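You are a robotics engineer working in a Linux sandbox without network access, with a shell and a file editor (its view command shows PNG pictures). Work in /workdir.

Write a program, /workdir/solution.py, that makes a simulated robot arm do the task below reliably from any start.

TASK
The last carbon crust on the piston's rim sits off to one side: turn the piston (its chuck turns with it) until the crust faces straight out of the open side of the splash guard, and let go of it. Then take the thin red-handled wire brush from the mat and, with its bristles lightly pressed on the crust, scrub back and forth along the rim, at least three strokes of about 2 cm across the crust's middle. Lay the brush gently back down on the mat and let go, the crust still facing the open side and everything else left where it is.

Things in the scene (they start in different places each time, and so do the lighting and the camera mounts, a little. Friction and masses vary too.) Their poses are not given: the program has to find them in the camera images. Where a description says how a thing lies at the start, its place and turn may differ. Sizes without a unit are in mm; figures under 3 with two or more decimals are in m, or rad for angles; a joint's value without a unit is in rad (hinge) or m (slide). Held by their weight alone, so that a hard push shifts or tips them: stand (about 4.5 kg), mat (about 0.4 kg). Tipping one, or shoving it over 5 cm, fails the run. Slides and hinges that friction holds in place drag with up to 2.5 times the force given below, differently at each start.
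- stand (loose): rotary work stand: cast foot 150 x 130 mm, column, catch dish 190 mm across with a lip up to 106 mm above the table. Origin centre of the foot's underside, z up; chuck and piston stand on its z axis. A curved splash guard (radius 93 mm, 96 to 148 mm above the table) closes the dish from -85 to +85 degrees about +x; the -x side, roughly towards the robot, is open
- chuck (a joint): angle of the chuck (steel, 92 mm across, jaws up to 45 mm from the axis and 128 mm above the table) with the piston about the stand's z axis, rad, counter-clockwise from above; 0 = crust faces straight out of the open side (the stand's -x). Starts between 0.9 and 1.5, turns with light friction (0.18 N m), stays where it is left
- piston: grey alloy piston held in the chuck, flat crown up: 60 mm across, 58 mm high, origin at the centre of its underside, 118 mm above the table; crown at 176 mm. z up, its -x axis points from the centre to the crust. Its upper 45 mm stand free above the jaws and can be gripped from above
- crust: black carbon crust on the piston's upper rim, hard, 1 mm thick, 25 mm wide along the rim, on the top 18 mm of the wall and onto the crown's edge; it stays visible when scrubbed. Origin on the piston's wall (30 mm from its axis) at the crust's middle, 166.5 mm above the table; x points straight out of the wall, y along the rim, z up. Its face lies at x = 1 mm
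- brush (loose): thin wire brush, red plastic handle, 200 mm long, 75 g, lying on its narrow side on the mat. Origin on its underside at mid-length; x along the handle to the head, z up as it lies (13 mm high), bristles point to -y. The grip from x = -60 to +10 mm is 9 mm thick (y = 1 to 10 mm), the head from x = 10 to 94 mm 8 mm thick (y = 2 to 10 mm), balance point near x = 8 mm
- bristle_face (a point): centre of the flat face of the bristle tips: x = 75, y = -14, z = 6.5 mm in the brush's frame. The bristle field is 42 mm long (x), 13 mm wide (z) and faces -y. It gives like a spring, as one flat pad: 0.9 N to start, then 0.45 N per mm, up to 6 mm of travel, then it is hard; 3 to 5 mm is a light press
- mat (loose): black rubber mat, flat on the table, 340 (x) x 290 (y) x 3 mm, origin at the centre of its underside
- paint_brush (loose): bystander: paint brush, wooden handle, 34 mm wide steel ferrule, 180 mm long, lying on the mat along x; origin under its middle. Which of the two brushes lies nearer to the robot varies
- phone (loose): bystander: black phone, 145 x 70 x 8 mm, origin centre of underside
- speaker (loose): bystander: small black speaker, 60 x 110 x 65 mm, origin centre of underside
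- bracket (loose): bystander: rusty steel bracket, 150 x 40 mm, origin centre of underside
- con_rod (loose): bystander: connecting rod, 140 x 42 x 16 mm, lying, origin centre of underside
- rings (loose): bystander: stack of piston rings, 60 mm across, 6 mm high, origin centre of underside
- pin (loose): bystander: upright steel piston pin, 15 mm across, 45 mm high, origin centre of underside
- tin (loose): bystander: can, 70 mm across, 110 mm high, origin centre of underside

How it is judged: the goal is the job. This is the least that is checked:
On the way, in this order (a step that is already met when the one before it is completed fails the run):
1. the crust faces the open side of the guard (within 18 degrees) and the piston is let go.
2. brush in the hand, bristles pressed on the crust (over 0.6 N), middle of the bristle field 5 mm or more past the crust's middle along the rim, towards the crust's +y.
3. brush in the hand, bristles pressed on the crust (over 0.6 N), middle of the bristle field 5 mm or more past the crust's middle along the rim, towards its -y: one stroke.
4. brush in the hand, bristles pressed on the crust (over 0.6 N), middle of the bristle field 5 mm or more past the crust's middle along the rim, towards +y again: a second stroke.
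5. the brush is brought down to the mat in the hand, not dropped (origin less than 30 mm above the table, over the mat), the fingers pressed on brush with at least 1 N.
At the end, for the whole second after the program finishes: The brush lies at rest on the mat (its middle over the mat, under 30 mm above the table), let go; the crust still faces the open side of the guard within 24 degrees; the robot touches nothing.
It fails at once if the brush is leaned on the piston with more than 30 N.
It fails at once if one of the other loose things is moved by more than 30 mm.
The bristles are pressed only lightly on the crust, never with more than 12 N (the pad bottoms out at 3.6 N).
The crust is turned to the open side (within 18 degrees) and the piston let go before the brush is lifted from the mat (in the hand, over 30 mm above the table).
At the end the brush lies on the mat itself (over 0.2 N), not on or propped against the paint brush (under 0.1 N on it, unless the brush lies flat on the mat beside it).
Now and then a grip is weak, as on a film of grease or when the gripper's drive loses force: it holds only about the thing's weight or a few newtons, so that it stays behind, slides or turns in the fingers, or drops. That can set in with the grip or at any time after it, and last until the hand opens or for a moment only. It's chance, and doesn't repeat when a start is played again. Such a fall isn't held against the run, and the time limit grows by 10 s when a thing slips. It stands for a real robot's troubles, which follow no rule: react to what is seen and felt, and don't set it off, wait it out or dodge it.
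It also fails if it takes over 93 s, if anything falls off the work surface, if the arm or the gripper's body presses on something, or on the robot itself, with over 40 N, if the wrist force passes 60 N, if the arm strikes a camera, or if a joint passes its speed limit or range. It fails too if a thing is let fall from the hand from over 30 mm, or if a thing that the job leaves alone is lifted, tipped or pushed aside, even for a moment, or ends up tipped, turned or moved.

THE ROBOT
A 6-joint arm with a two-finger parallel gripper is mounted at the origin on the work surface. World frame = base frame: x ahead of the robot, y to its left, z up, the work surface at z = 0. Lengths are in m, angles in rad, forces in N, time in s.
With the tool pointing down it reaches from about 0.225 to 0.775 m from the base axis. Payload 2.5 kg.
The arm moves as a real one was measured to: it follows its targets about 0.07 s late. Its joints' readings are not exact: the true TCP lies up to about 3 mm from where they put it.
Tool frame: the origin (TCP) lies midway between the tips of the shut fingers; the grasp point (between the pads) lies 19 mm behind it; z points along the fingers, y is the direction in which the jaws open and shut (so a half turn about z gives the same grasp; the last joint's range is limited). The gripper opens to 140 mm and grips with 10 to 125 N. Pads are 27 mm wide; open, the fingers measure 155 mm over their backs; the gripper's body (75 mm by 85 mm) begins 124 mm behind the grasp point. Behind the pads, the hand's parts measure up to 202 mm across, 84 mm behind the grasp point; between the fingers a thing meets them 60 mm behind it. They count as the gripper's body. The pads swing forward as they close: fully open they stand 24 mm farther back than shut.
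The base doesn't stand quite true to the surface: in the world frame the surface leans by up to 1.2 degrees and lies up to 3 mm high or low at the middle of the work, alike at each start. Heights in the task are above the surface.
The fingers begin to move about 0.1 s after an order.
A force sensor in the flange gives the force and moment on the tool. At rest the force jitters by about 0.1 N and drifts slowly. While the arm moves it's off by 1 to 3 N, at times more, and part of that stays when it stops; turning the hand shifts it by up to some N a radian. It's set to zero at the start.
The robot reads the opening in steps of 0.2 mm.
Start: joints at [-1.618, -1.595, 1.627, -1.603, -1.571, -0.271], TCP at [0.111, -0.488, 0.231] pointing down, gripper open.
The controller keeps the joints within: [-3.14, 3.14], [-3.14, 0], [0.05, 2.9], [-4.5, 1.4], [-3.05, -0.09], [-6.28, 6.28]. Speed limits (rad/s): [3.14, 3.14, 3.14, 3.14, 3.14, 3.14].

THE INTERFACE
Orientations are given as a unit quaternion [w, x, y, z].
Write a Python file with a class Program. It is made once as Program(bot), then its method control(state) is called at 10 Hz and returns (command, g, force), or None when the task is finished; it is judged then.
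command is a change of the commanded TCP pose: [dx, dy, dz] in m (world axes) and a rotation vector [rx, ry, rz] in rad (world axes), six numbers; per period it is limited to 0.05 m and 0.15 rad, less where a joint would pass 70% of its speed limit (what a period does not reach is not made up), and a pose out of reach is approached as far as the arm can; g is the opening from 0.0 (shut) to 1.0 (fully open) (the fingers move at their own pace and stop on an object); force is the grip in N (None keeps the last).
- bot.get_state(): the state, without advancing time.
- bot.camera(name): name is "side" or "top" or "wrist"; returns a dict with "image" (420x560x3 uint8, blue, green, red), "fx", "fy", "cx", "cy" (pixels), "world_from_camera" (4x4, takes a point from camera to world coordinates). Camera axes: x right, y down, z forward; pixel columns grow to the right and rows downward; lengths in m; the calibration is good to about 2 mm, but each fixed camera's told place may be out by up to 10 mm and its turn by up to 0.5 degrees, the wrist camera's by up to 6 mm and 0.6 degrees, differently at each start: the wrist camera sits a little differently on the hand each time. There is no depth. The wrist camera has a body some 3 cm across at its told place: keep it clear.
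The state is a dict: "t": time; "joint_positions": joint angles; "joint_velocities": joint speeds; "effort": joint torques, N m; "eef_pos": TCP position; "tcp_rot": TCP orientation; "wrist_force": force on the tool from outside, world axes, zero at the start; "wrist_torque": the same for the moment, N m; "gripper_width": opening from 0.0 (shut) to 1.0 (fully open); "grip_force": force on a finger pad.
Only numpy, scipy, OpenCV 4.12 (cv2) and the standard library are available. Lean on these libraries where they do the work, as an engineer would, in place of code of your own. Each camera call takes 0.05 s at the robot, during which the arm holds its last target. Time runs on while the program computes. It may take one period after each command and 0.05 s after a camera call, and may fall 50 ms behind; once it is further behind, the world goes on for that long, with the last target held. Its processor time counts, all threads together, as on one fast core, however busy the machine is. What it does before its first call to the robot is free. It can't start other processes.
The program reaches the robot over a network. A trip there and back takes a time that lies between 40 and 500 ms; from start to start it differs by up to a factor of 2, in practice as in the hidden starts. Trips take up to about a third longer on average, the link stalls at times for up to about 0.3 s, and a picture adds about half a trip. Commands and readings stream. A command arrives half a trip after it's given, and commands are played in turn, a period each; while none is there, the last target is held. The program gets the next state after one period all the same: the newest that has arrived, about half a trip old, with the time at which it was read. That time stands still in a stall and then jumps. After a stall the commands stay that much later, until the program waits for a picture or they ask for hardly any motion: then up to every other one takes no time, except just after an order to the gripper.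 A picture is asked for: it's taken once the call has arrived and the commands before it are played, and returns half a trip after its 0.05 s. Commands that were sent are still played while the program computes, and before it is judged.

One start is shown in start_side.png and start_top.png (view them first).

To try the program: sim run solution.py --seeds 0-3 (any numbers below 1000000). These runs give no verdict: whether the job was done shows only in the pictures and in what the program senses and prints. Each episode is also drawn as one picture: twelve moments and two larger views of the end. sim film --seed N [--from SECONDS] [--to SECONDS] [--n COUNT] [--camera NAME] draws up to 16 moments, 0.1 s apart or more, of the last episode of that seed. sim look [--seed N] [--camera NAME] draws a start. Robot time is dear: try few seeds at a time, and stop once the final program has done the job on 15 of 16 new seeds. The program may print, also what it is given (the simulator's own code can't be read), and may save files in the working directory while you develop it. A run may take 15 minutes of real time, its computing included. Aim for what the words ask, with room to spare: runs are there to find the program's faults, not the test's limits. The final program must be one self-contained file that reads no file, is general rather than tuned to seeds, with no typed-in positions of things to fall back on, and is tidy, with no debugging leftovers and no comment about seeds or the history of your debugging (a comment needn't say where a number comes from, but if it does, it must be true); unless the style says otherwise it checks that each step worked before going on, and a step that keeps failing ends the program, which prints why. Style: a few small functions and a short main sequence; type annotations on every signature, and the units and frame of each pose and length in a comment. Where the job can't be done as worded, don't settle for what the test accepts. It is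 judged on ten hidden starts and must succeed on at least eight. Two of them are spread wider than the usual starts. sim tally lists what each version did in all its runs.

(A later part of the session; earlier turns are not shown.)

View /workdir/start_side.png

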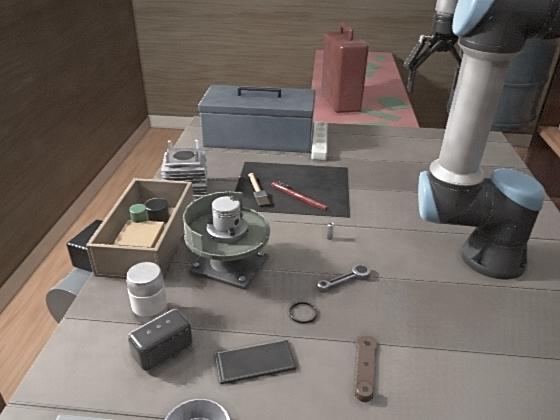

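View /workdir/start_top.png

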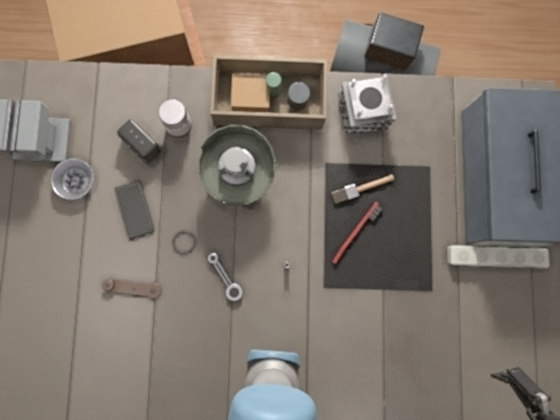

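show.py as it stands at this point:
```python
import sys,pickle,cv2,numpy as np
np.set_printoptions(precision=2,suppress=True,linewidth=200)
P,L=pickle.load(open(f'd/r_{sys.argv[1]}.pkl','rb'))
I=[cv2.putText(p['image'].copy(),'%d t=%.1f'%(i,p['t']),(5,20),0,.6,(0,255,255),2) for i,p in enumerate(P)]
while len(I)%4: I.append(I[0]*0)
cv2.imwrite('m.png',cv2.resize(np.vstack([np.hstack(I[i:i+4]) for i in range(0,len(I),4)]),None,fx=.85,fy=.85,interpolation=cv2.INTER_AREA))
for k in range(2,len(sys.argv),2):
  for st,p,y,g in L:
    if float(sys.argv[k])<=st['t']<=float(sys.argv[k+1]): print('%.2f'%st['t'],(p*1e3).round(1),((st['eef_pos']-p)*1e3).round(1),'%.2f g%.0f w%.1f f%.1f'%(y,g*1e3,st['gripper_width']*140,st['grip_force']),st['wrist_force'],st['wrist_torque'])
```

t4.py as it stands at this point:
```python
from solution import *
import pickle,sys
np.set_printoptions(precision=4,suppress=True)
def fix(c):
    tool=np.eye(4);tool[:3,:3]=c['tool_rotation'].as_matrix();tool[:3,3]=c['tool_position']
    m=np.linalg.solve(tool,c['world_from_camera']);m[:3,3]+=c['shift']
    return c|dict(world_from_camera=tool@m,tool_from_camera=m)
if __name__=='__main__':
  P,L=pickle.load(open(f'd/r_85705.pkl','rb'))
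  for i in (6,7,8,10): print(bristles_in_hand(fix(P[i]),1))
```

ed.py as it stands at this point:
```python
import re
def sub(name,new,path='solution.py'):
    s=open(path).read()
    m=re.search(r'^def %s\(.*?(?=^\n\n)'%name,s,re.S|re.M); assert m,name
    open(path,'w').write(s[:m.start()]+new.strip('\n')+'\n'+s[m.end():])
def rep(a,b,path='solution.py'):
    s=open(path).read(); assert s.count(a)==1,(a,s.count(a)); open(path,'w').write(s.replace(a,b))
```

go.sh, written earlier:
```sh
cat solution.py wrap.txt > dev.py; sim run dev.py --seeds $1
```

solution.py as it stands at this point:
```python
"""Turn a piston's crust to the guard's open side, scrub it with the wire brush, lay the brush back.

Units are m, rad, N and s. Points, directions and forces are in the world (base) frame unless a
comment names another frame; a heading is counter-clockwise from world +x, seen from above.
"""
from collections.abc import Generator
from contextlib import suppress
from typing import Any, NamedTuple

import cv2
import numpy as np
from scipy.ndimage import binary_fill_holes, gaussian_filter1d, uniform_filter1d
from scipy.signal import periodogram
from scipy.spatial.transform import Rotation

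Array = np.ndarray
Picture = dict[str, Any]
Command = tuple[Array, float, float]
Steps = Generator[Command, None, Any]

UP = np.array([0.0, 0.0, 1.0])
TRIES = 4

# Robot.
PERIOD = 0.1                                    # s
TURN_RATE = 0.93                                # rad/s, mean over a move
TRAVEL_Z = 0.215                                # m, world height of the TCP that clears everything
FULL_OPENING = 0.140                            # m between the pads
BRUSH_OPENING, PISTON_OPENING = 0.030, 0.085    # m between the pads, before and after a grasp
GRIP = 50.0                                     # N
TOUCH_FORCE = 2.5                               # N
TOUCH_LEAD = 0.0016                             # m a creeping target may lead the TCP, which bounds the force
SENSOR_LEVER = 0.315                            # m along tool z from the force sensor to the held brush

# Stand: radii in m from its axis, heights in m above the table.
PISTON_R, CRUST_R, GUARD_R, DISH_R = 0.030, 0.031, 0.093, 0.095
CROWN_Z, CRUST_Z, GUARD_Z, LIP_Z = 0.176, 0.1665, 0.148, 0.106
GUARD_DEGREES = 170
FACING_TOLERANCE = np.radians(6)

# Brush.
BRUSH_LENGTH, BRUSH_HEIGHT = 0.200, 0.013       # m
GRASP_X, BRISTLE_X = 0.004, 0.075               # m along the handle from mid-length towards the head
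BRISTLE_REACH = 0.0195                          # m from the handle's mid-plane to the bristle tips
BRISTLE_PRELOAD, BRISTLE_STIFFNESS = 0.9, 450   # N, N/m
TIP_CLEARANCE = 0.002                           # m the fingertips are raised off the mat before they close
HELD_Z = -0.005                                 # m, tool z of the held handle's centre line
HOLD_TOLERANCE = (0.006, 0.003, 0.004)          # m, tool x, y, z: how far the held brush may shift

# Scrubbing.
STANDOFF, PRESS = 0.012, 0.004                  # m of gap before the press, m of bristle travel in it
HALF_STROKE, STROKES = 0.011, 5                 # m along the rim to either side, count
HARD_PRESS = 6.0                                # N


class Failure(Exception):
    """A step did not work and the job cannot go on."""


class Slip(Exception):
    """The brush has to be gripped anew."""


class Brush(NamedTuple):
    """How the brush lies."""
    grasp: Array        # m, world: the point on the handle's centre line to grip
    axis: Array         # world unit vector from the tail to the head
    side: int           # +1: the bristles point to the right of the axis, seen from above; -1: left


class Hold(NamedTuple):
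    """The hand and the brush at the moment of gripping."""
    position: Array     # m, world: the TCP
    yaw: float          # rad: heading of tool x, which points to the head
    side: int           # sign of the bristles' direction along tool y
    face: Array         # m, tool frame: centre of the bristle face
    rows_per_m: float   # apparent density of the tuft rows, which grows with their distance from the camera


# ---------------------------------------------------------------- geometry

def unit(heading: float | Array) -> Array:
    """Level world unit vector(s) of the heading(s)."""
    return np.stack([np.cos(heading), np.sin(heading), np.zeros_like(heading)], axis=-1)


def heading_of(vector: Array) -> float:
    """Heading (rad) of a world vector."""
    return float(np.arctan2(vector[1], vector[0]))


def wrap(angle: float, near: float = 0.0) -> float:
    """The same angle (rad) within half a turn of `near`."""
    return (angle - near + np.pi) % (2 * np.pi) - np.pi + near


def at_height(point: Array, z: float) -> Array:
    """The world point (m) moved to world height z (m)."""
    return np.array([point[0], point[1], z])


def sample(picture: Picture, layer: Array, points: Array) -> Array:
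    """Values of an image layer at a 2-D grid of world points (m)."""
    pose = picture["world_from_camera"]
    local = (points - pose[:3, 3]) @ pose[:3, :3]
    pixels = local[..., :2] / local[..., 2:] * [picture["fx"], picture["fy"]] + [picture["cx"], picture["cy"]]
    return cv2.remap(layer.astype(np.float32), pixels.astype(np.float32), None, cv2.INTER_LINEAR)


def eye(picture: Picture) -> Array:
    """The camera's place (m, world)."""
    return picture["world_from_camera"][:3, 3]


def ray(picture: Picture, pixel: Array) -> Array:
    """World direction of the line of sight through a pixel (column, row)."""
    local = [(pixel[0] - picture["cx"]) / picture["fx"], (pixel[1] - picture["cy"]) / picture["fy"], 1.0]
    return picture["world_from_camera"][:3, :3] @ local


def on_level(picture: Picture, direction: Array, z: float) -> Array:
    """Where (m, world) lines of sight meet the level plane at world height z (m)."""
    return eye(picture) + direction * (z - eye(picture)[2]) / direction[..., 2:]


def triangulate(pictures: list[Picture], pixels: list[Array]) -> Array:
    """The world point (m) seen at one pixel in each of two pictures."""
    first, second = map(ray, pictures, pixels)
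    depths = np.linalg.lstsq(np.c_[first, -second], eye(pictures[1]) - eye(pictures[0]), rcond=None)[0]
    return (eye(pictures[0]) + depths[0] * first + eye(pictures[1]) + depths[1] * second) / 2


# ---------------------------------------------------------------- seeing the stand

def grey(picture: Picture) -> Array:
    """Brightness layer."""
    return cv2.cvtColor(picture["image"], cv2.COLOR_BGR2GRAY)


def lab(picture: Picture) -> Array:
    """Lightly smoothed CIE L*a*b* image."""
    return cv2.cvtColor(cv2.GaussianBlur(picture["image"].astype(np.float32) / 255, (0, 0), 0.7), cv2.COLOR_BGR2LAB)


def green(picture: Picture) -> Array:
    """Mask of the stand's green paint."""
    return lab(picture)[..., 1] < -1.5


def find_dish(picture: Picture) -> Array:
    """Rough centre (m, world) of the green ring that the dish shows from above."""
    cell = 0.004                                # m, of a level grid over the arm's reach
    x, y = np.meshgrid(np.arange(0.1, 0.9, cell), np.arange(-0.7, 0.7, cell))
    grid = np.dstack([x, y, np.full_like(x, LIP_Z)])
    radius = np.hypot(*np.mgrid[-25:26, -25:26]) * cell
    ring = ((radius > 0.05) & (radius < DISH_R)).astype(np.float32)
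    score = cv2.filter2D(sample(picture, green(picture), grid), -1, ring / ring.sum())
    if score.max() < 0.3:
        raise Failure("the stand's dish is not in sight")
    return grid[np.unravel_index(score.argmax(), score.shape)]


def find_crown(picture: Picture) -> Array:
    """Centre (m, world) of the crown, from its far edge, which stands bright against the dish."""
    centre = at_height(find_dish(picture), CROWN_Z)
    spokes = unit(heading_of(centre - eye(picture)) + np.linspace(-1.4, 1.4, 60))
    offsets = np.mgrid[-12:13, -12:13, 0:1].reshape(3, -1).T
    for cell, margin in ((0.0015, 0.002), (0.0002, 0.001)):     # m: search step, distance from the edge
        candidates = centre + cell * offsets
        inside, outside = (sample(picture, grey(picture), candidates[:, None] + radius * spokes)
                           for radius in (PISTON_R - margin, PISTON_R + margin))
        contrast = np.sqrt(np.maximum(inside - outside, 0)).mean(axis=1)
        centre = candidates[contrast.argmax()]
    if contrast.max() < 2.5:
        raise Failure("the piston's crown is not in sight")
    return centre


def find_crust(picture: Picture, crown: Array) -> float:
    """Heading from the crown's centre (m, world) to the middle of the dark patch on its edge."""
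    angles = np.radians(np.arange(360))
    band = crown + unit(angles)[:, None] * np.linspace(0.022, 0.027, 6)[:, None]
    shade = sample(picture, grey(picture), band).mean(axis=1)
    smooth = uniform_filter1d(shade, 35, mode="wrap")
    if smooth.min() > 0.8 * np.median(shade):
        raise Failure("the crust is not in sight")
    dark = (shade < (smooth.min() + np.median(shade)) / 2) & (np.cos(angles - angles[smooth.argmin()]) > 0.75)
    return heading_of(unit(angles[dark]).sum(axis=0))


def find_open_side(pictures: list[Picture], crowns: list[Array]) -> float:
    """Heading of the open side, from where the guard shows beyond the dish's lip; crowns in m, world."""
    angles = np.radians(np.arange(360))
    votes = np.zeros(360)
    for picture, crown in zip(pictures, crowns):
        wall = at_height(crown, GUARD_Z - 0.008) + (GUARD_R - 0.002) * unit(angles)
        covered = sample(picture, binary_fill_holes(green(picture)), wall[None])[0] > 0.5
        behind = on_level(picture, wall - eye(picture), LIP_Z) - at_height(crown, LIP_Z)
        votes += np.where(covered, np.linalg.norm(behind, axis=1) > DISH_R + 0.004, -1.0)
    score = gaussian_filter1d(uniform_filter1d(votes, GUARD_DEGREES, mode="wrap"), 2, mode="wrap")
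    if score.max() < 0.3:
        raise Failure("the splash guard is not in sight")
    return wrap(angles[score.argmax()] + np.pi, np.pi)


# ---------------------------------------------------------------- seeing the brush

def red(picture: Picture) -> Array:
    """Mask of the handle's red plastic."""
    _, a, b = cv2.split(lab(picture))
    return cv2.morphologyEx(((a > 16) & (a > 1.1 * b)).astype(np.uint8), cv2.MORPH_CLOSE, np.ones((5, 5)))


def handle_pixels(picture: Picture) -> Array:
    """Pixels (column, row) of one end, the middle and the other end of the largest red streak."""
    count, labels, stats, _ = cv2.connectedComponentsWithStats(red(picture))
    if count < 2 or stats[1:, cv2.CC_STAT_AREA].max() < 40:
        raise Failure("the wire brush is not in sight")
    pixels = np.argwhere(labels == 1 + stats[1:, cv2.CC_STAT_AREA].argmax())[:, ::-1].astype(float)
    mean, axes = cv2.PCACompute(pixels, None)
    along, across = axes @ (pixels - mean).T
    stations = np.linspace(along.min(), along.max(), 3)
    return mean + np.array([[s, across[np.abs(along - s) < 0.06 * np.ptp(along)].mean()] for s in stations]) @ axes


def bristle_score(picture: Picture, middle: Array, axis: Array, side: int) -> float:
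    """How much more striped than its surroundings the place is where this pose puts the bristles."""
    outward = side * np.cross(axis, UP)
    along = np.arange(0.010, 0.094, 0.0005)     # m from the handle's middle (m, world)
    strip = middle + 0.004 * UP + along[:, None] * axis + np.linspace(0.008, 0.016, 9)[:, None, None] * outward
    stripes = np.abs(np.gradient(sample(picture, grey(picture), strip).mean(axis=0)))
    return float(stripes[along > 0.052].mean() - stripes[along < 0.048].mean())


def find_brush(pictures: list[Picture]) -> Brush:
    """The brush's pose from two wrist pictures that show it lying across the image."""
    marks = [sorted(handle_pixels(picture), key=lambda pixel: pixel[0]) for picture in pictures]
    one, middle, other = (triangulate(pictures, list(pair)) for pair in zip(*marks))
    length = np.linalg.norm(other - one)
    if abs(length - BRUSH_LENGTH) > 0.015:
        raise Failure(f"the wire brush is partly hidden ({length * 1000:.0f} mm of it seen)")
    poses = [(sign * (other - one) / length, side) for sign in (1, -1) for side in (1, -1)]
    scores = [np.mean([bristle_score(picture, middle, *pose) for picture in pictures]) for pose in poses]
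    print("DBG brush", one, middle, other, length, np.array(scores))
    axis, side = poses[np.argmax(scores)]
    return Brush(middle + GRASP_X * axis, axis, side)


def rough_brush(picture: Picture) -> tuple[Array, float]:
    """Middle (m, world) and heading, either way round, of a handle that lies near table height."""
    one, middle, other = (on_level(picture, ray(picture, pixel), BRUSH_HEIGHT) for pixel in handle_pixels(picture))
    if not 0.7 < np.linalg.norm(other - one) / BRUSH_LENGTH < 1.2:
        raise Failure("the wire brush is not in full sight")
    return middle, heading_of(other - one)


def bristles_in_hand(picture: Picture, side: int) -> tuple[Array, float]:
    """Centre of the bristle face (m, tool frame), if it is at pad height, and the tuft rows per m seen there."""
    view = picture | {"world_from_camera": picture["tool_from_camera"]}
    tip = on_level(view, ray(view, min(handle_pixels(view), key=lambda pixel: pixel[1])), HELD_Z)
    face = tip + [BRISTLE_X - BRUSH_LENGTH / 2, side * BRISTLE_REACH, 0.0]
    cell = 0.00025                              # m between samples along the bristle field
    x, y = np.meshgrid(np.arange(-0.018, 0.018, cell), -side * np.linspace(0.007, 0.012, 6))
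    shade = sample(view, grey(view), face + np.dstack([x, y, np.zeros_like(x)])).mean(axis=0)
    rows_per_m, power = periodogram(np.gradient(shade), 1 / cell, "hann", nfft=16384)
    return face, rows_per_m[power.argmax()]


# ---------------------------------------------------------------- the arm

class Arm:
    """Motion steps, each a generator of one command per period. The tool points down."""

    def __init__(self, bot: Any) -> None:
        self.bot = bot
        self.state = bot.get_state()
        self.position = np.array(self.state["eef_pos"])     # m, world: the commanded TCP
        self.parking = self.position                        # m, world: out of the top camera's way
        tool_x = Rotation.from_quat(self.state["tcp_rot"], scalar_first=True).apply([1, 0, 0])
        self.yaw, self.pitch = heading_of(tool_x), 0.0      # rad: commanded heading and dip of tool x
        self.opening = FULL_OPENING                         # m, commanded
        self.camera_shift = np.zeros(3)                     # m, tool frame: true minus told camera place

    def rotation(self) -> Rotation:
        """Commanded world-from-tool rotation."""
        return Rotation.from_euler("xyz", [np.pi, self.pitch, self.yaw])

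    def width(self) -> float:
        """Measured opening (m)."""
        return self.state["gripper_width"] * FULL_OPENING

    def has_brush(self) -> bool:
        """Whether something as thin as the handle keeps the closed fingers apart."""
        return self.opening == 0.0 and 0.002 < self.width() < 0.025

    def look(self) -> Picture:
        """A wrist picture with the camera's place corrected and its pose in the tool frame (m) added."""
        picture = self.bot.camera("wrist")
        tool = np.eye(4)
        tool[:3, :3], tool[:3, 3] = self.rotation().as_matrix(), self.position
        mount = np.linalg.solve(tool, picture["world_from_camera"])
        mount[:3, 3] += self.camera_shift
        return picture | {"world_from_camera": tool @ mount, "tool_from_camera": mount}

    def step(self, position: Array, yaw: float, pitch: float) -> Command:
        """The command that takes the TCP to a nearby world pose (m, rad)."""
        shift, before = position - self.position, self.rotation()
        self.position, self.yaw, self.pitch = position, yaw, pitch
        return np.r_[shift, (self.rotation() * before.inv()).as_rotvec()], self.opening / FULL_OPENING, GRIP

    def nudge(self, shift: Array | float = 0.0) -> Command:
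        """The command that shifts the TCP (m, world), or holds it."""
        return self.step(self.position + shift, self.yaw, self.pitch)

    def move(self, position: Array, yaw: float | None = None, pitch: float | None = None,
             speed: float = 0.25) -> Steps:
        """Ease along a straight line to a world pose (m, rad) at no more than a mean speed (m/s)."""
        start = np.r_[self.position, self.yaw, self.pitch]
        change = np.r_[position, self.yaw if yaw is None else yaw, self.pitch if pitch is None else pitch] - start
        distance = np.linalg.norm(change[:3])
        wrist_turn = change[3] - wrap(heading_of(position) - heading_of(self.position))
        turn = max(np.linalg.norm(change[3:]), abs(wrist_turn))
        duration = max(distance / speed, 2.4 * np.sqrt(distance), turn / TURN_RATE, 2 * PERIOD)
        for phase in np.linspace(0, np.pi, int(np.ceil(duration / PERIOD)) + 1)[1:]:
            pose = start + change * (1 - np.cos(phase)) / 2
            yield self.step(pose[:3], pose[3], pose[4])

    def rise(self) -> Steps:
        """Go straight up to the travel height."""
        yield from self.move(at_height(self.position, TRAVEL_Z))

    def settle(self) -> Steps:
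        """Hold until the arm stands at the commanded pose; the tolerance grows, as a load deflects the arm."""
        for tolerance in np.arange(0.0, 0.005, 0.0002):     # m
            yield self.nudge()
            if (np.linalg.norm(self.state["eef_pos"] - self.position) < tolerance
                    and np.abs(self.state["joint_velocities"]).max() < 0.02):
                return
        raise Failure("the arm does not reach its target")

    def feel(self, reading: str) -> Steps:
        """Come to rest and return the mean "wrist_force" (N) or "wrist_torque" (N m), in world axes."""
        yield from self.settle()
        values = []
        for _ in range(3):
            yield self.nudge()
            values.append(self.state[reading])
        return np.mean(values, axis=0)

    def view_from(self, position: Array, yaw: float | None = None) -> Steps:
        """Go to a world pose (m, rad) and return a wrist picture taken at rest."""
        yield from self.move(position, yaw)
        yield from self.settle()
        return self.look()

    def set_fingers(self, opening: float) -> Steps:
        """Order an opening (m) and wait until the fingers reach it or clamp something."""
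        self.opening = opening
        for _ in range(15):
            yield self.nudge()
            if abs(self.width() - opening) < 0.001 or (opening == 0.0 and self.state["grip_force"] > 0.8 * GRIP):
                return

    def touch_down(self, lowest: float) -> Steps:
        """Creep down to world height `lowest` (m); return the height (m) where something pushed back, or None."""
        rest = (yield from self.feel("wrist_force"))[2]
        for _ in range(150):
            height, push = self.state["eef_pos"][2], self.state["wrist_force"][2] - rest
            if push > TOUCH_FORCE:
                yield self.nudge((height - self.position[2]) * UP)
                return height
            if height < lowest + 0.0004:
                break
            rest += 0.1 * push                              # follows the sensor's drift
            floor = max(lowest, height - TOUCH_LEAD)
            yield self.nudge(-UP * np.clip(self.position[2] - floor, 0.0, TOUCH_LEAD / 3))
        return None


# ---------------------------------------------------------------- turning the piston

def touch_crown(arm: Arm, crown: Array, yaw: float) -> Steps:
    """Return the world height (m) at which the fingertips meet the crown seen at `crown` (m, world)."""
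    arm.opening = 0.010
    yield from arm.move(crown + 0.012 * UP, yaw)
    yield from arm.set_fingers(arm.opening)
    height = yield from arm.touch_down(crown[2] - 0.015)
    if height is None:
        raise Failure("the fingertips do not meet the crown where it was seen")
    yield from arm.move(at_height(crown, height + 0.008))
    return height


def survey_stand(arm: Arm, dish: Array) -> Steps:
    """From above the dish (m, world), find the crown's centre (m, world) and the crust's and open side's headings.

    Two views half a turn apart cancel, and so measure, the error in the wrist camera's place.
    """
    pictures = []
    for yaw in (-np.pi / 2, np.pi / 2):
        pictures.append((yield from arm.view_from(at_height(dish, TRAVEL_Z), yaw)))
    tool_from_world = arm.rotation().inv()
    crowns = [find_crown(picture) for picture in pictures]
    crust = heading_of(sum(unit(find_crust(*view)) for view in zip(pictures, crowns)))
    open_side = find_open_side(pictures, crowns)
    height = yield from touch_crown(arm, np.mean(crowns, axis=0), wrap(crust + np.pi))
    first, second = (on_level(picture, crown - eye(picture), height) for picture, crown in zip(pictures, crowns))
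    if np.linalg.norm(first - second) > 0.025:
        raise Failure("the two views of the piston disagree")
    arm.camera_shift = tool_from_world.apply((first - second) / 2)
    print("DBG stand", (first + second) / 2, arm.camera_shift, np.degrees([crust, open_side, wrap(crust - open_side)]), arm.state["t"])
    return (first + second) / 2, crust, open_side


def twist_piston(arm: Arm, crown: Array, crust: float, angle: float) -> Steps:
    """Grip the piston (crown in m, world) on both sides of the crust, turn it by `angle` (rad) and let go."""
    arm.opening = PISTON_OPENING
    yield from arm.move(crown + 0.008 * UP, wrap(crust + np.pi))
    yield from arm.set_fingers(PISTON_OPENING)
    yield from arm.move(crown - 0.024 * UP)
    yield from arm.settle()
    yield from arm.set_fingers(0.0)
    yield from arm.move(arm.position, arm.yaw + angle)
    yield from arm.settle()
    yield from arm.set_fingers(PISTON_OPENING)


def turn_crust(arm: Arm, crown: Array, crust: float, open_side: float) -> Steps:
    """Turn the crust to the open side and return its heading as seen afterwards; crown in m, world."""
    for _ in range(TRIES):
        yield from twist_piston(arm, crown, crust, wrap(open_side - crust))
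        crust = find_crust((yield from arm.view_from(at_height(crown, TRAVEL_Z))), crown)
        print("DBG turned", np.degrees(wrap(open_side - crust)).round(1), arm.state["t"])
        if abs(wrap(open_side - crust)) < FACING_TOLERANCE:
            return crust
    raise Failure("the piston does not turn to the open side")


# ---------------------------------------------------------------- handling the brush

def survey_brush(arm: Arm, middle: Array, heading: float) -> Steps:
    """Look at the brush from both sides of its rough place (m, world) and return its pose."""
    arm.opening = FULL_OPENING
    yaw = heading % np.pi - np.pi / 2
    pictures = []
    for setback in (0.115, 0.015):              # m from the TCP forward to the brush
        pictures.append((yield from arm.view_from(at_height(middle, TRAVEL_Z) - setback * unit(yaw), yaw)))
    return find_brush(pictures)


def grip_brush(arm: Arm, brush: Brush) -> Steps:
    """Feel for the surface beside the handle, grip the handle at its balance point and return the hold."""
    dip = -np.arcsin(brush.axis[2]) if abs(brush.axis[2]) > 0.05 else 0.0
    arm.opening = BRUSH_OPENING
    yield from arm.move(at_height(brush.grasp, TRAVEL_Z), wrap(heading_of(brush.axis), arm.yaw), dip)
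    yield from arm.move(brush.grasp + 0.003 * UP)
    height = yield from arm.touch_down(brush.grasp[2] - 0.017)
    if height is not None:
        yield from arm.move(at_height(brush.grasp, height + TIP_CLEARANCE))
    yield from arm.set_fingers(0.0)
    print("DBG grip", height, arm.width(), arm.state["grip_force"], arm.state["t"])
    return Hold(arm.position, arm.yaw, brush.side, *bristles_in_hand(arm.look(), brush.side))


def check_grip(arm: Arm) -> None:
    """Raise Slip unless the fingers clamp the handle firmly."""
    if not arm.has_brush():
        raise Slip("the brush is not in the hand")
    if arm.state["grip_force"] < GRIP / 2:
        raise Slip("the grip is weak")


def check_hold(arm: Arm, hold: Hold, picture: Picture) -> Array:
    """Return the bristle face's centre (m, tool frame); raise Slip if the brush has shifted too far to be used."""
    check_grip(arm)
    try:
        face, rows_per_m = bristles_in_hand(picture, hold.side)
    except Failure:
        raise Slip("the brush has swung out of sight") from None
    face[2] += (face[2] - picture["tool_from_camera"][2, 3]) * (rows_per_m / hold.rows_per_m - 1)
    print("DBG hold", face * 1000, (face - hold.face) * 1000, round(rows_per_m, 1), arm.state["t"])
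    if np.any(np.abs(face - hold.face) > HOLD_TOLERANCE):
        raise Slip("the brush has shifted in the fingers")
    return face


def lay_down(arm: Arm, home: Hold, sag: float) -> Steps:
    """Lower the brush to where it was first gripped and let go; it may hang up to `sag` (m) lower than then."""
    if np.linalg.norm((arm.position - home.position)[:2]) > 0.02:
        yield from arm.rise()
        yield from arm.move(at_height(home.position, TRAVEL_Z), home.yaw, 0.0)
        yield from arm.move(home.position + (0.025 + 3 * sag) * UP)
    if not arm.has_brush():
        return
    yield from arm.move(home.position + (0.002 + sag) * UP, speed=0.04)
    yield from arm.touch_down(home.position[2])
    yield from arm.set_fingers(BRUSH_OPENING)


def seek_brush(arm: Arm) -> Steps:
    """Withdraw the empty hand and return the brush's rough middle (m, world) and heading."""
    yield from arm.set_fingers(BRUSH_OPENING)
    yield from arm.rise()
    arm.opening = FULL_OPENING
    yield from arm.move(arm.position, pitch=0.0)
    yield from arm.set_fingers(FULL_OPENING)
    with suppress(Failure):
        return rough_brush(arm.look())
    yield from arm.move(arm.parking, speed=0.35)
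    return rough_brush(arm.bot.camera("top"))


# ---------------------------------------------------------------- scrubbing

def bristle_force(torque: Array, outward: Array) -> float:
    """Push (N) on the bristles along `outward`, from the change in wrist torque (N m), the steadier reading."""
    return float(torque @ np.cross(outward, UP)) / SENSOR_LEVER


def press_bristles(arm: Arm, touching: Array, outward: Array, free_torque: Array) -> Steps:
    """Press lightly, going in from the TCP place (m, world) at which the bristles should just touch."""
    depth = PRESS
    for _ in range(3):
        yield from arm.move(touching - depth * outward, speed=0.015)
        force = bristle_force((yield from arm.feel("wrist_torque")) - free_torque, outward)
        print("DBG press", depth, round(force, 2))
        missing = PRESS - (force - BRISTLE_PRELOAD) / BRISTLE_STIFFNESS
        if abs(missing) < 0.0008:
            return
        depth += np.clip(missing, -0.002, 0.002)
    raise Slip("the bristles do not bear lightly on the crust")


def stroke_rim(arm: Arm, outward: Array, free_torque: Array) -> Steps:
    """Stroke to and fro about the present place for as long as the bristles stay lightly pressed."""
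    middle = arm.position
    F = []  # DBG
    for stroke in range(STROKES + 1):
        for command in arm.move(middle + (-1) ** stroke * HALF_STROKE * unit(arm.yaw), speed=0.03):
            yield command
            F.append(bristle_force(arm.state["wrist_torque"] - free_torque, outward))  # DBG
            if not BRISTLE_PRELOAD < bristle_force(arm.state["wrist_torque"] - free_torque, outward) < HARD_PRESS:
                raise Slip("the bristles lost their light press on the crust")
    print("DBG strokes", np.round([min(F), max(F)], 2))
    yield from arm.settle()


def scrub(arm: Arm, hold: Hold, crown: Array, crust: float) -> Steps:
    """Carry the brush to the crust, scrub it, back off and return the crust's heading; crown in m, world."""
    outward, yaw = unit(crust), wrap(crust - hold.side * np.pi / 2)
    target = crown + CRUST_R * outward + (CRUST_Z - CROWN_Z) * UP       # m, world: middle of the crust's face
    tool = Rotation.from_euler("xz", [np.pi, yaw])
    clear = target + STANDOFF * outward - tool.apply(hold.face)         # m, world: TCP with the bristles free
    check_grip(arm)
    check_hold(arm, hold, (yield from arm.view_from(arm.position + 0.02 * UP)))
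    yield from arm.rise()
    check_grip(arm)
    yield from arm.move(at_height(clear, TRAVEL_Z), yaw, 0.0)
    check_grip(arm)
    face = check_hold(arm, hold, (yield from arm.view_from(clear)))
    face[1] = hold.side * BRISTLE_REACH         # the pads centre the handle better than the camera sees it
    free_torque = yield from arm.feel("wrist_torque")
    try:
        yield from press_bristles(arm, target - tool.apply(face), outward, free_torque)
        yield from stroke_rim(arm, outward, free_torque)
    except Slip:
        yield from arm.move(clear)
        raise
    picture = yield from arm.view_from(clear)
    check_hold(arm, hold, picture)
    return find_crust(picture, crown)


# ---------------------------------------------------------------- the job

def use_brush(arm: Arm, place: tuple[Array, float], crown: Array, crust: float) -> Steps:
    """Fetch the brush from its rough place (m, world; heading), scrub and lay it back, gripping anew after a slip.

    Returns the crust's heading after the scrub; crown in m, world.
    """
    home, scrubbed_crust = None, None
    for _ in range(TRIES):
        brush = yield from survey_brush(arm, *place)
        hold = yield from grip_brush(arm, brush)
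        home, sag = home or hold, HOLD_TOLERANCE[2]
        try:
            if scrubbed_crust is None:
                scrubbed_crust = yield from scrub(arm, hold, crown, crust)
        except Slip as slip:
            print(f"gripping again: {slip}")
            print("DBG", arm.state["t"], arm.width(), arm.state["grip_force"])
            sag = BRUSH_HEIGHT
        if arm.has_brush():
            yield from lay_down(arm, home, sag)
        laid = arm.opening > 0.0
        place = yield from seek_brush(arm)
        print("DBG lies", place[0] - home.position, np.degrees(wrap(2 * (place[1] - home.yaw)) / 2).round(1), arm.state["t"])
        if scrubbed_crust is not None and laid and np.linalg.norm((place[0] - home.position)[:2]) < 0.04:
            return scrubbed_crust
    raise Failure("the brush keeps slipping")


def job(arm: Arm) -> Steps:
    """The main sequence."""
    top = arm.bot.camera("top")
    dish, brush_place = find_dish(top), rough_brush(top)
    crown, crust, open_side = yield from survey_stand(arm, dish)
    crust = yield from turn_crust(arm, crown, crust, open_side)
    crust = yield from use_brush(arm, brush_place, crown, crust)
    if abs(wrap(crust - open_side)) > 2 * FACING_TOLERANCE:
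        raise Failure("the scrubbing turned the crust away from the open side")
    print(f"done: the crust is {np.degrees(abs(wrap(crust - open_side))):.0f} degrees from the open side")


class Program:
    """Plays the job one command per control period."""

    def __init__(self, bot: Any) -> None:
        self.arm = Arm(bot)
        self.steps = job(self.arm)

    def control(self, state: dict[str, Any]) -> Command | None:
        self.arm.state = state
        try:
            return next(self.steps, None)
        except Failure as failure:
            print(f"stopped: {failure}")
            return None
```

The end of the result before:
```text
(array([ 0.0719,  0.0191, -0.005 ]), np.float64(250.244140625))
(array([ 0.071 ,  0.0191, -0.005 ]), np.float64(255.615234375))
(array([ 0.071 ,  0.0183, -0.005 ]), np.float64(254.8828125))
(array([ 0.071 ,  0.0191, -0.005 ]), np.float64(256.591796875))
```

```bash
cd /workdir; python3 show.py 85705 48.3 50.3; cat > t5.py <<'E'
from t4 import *
P,L=pickle.load(open(f'd/r_85705.pkl','rb'))
cv2.imwrite('m2.png',cv2.resize(np.hstack([P[i]['image'][65:190,255:330] for i in (6,7,8,10)]),None,fx=6,fy=6,interpolation=cv2.INTER_CUBIC))
E
python3 t5.py
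```

View /workdir/m2.png

```text
48.38 [ 462.4 -268.8   17.6] [ 0.2 -0.2 72.3] 1.30 g0 w5.7 f51.1 [-3.62  9.99 -1.  ] [ 0.03 -0.01  0.13]
48.49 [ 462.4 -268.8   13.5] [ 0.  -0.  48.1] 1.30 g0 w5.7 f51.1 [-4.05  9.42 -0.41] [ 0.04 -0.01  0.13]
48.58 [ 462.4 -268.8   13.5] [-0.1  0.1 27.9] 1.30 g0 w5.7 f51.1 [-3.36  8.97 -0.57] [0.06 0.   0.14]
48.67 [ 462.4 -268.8   13.5] [-0.3  0.2 12.6] 1.30 g0 w5.7 f51.1 [-3.6   8.74 -1.97] [0.06 0.02 0.13]
48.78 [ 462.4 -268.8   13.5] [-0.3  0.3  2.5] 1.30 g0 w5.7 f51.1 [-3.16  9.39 -1.1 ] [0.07 0.02 0.14]
48.89 [ 462.4 -268.8   13.5] [-0.2  0.2 -0.2] 1.30 g0 w5.7 f51.1 [-3.48  9.12 -0.29] [0.06 0.01 0.13]
48.98 [ 462.4 -268.8   13.5] [-0.1  0.1 -0.1] 1.30 g0 w5.7 f51.1 [-3.28  8.97  0.11] [ 0.05 -0.01  0.12]
49.07 [ 462.4 -268.8   12.9] [-0.1  0.   0.5] 1.30 g0 w5.7 f51.1 [-3.23  8.65  0.29] [ 0.07 -0.    0.12]
49.18 [ 462.4 -268.8   12.3] [-0.   0.   1.1] 1.30 g0 w5.7 f51.1 [-3.45  8.88  0.25] [ 0.06 -0.    0.13]
49.28 [ 462.4 -268.8   11.7] [-0.   0.   1.7] 1.30 g0 w5.7 f51.1 [-3.38  8.92  0.21] [ 0.05 -0.    0.13]
49.37 [ 462.4 -268.8   11.3] [-0.  0.  2.] 1.30 g0 w5.7 f51.1 [-3.26  8.63  0.03] [ 0.06 -0.    0.13]
49.48 [ 462.4 -268.8   10.7] [-0.   0.   1.9] 1.30 g0 w5.7 f51.1 [-3.31  8.63 -0.43] [0.05 0.   0.13]
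49.58 [ 462.4 -268.8   10.1] [-0.  0.  2.] 1.30 g0 w5.7 f51.1 [-3.1   9.14 -0.01] [0.06 0.01 0.13]
49.67 [ 462.4 -268.8    9.5] [-0.1  0.   2. ] 1.30 g0 w5.7 f51.1 [-3.61  8.96  0.1 ] [0.06 0.   0.13]
49.78 [ 462.4 -268.8    9. ] [-0.  0.  2.] 1.30 g0 w5.7 f51.1 [-3.22  8.48  0.14] [ 0.06 -0.    0.12]
49.88 [ 462.4 -268.8    8.4] [-0.  0.  2.] 1.30 g0 w5.7 f51.1 [-3.39  8.61  0.17] [ 0.06 -0.    0.12]
49.97 [ 462.4 -268.8    7.9] [-0.  0.  2.] 1.30 g0 w5.7 f51.1 [-3.83  8.96  0.2 ] [0.05 0.01 0.13]
50.08 [ 462.4 -268.8    7.3] [-0.  0.  2.] 1.30 g0 w5.7 f51.1 [-3.62  9.11 -0.06] [0.06 0.   0.14]
50.18 [ 462.4 -268.8    6.7] [-0.  0.  2.] 1.30 g0 w5.7 f51.1 [-3.94  9.17  0.08] [0.06 0.   0.13]
50.27 [ 462.4 -268.8    6.2] [-0.  0.  2.] 1.30 g0 w5.7 f51.1 [-3.67  9.28  0.11] [0.06 0.   0.14]
```

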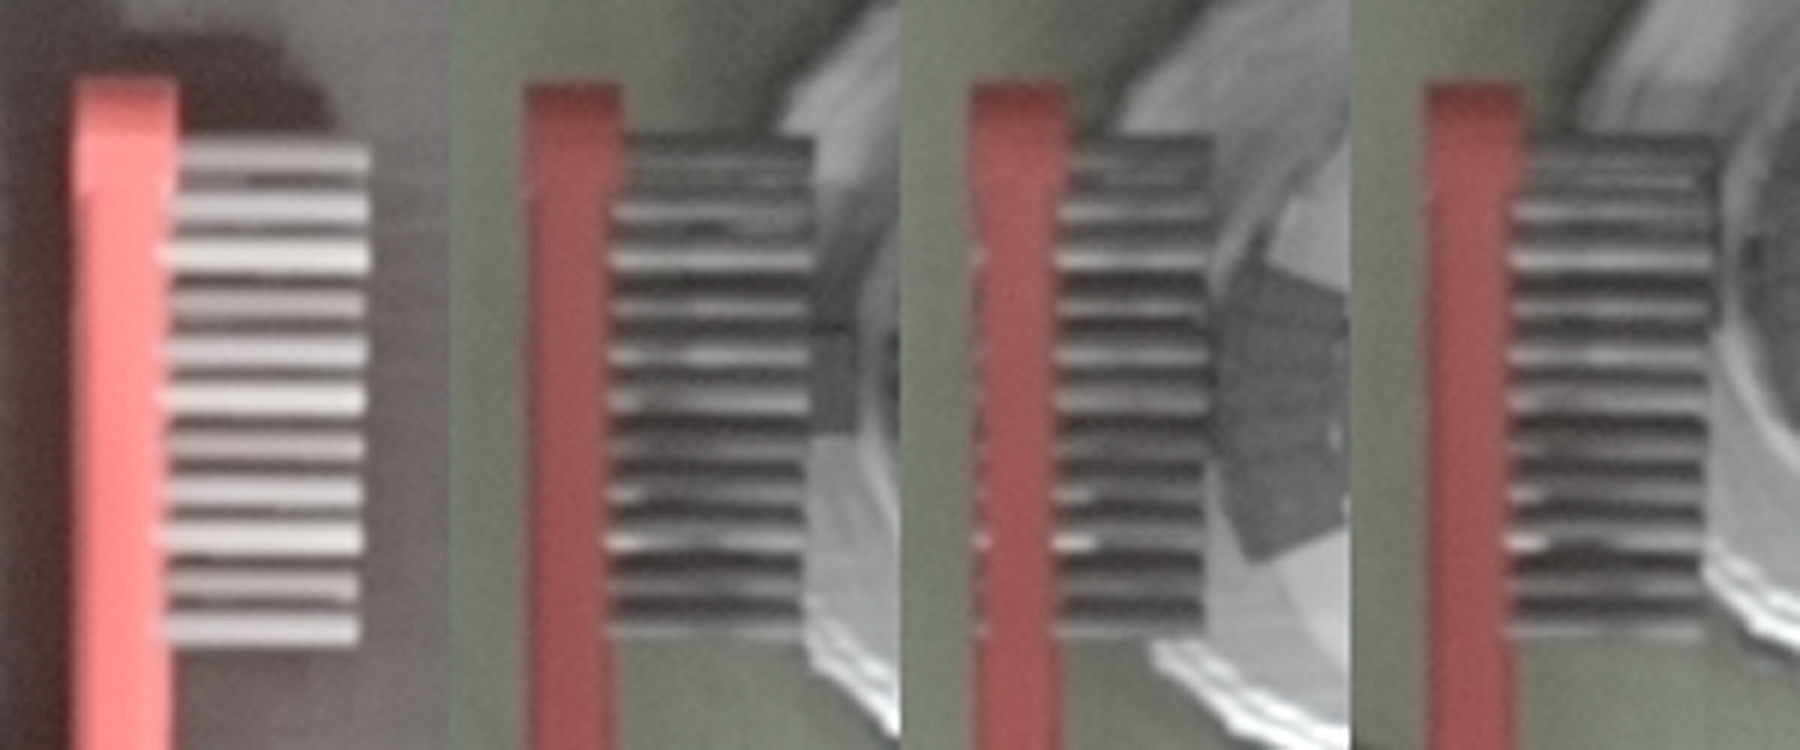

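```bash
cd /workdir; python3 - <<'E'
from ed import *
sub('bristles_in_hand','''
def bristles_in_hand(picture: Picture, side: int) -> Array:
    """Centre of the bristle face (m, tool frame), from the head's end, taken to be at pad height."""
    view = picture | {"world_from_camera": picture["tool_from_camera"]}
    tip = on_level(view, ray(view, min(handle_pixels(view), key=lambda pixel: pixel[1])), HELD_Z)
    return tip + [BRISTLE_X - BRUSH_LENGTH / 2, side * BRISTLE_REACH, 0.0]
''')
rep('from scipy.signal import periodogram\n','')
rep('    rows_per_m: float   # apparent density of the tuft rows, which grows with their distance from the camera\n','')
rep('*bristles_in_hand(','bristles_in_hand(')
rep('face, rows_per_m = bristles','face = bristles')
rep('''    face[2] += (face[2] - picture["tool_from_camera"][2, 3]) * (rows_per_m / hold.rows_per_m - 1)\n''','')
rep(' round(rows_per_m, 1),','')
rep('np.any(np.abs(face - hold.face) > HOLD_TOLERANCE)','np.linalg.norm(face - hold.face) > HOLD_TOLERANCE')
rep('HOLD_TOLERANCE = (0.006, 0.003, 0.004)          # m, tool x, y, z: how far the held brush may shift','HOLD_TOLERANCE = 0.0028                         # m the head may shift in the hand')
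rep('home or hold, HOLD_TOLERANCE[2]','home or hold, 0.004')
rep('= 0.004, 0.075 ','= 0.006, 0.075 ')
E
sh go.sh 2-5
```

```text
seed 2: ran (51.08 s, 0.07 s of it while the program computed)
  peaks (forces smoothed over 0.04 s; joint_speed as a share of its limit): {'wrist_N': 22.96, 'joint_speed': 0.46}
  printed:
    DBG stand [0.6113 0.1134 0.1788] [ 0.0037 -0.0016 -0.    ] [-127.  164.   69.] 12.3083
    DBG turned -2.5 17.6
    DBG brush [ 0.6231 -0.2068  0.0177] [ 0.6173 -0.3083  0.0138] [ 0.6145 -0.4101  0.0165] 0.2034405790346959 [0.0057 0.0108 7.6191 0.0494]
    DBG grip 0.007343974950493003 0.0056749999999999995 52.07661954746128 28.4417
    DBG hold [70.2807 19.412  -5.    ] [-0.371  -0.5712  0.    ] 29.4333
    DBG hold [69.7724 19.6888 -5.    ] [-0.8793 -0.2944  0.    ] 33.425
    DBG press 0.004 2.97
    DBG strokes [2.81 3.  ]
    DBG hold [69.7796 19.6562 -5.    ] [-0.872 -0.327  0.   ] 41.675
    DBG lies [ 0.0007 -0.0015  0.0037] 1.1 49.4083
    done: the crust is 6 degrees from the open side
    saved d/r_98433.pkl
seed 3: ran (51.13 s, 0.07 s of it while the program computed)
  peaks (forces smoothed over 0.04 s; joint_speed as a share of its limit): {'wrist_N': 16.96, 'joint_speed': 0.46}
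  printed:
    DBG stand [ 0.6118 -0.0272  0.1789] [0.0012 0.0003 0.    ] [-125.25  183.     51.75] 11.5333
    DBG turned -3.5 16.5417
    DBG brush [ 0.4798 -0.182   0.0206] [ 0.4558 -0.2799  0.017 ] [ 0.4341 -0.3795  0.0162] 0.2027745790906337 [0.1001 0.0117 7.4009 0.0618]
    DBG grip 0.005469682578056183 0.0056749999999999995 51.241591580537715 27.7
    DBG hold [70.6575 20.0411 -5.    ] [-0.3514 -0.563   0.    ] 28.675
    DBG hold [70.1661 20.1849 -5.    ] [-0.8429 -0.4192  0.    ] 32.075
    DBG press 0.004 3.11
    DBG press 0.0030970217494484696 2.73
    DBG strokes [2.67 2.76]
    DBG hold [70.1727 20.1402 -5.    ] [-0.8363 -0.4639  0.    ] 41.1667
    DBG lies [-0.0015 -0.0021  0.0055] 1.2 49.475
    done: the crust is 2 degrees from the open side
    saved d/r_79870.pkl
seed 4: ran (49.18 s, 0.07 s of it while the program computed)
  peaks (forces smoothed over 0.04 s; joint_speed as a share of its limit): {'wrist_N': 42.49, 'joint_speed': 0.46}
  printed:
    DBG stand [0.6363 0.0521 0.1791] [-0.0029  0.0001  0.    ] [-126.5  164.    69.5] 11.8583
    DBG turned -3.0 16.9583
    DBG brush [ 0.4018 -0.1769  0.01  ] [ 0.4292 -0.2745  0.0076] [ 0.4592 -0.3713  0.0086] 0.20272984897869384 [ 0.0632  0.0037  6.0101 -0.0289]
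    DBG grip 0.004984523208037953 0.0056749999999999995 51.26527914795588 27.0333
    DBG hold [67.084  18.9398 -5.    ] [-0.4092  0.3978  0.    ] 28.075
    DBG hold [66.5325 19.4146 -5.    ] [-0.9607  0.8726  0.    ] 31.775
    DBG press 0.004 2.89
    DBG strokes [2.79 2.96]
    DBG hold [66.5387 19.363  -5.    ] [-0.9546  0.8209  0.    ] 39.85
    DBG lies [ 0.0001 -0.004   0.006 ] 1.5 47.45
    done: the crust is 7 degrees from the open side
    saved d/r_58769.pkl
seed 5: ran (53.58 s, 0.07 s of it while the program computed)
  peaks (forces smoothed over 0.04 s; joint_speed as a share of its limit): {'wrist_N': 26.14, 'joint_speed': 0.48}
  printed:
    DBG stand [0.5845 0.1608 0.1784] [-0.0055 -0.0019 -0.    ] [-137.5  171.    51.5] 12.5833
    DBG turned -1.0 17.275
    DBG brush [ 0.3622 -0.2381  0.0103] [ 0.4461 -0.2959  0.0127] [ 0.5279 -0.3552  0.0135] 0.20293986939297445 [ 8.7222 -0.0307  0.0324  0.0042]
    DBG grip 0.005226130146898711 0.0056749999999999995 51.762565378667205 28.6667
    DBG hold [68.6962 19.6092 -5.    ] [-0.204  -0.0621  0.    ] 29.6417
    DBG hold [67.8115 19.7177 -5.    ] [-1.0887  0.0464  0.    ] 34.2083
    DBG press 0.004 2.99
    DBG strokes [2.77 3.09]
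    DBG hold [67.8153 19.7204 -5.    ] [-1.0849  0.0491  0.    ] 42.375
    DBG lies [-0.0012  0.0011  0.0058] 1.0 51.9167
    done: the crust is 5 degrees from the open side
    saved d/r_42025.pkl
seed 2 drawn, picture: /workdir/pics/film_10_2.png
seed 3 drawn, picture: /workdir/pics/film_10_3.png
seed 4 drawn, picture: /workdir/pics/film_10_4.png
seed 5 drawn, picture: /workdir/pics/film_10_5.png
4 run
```

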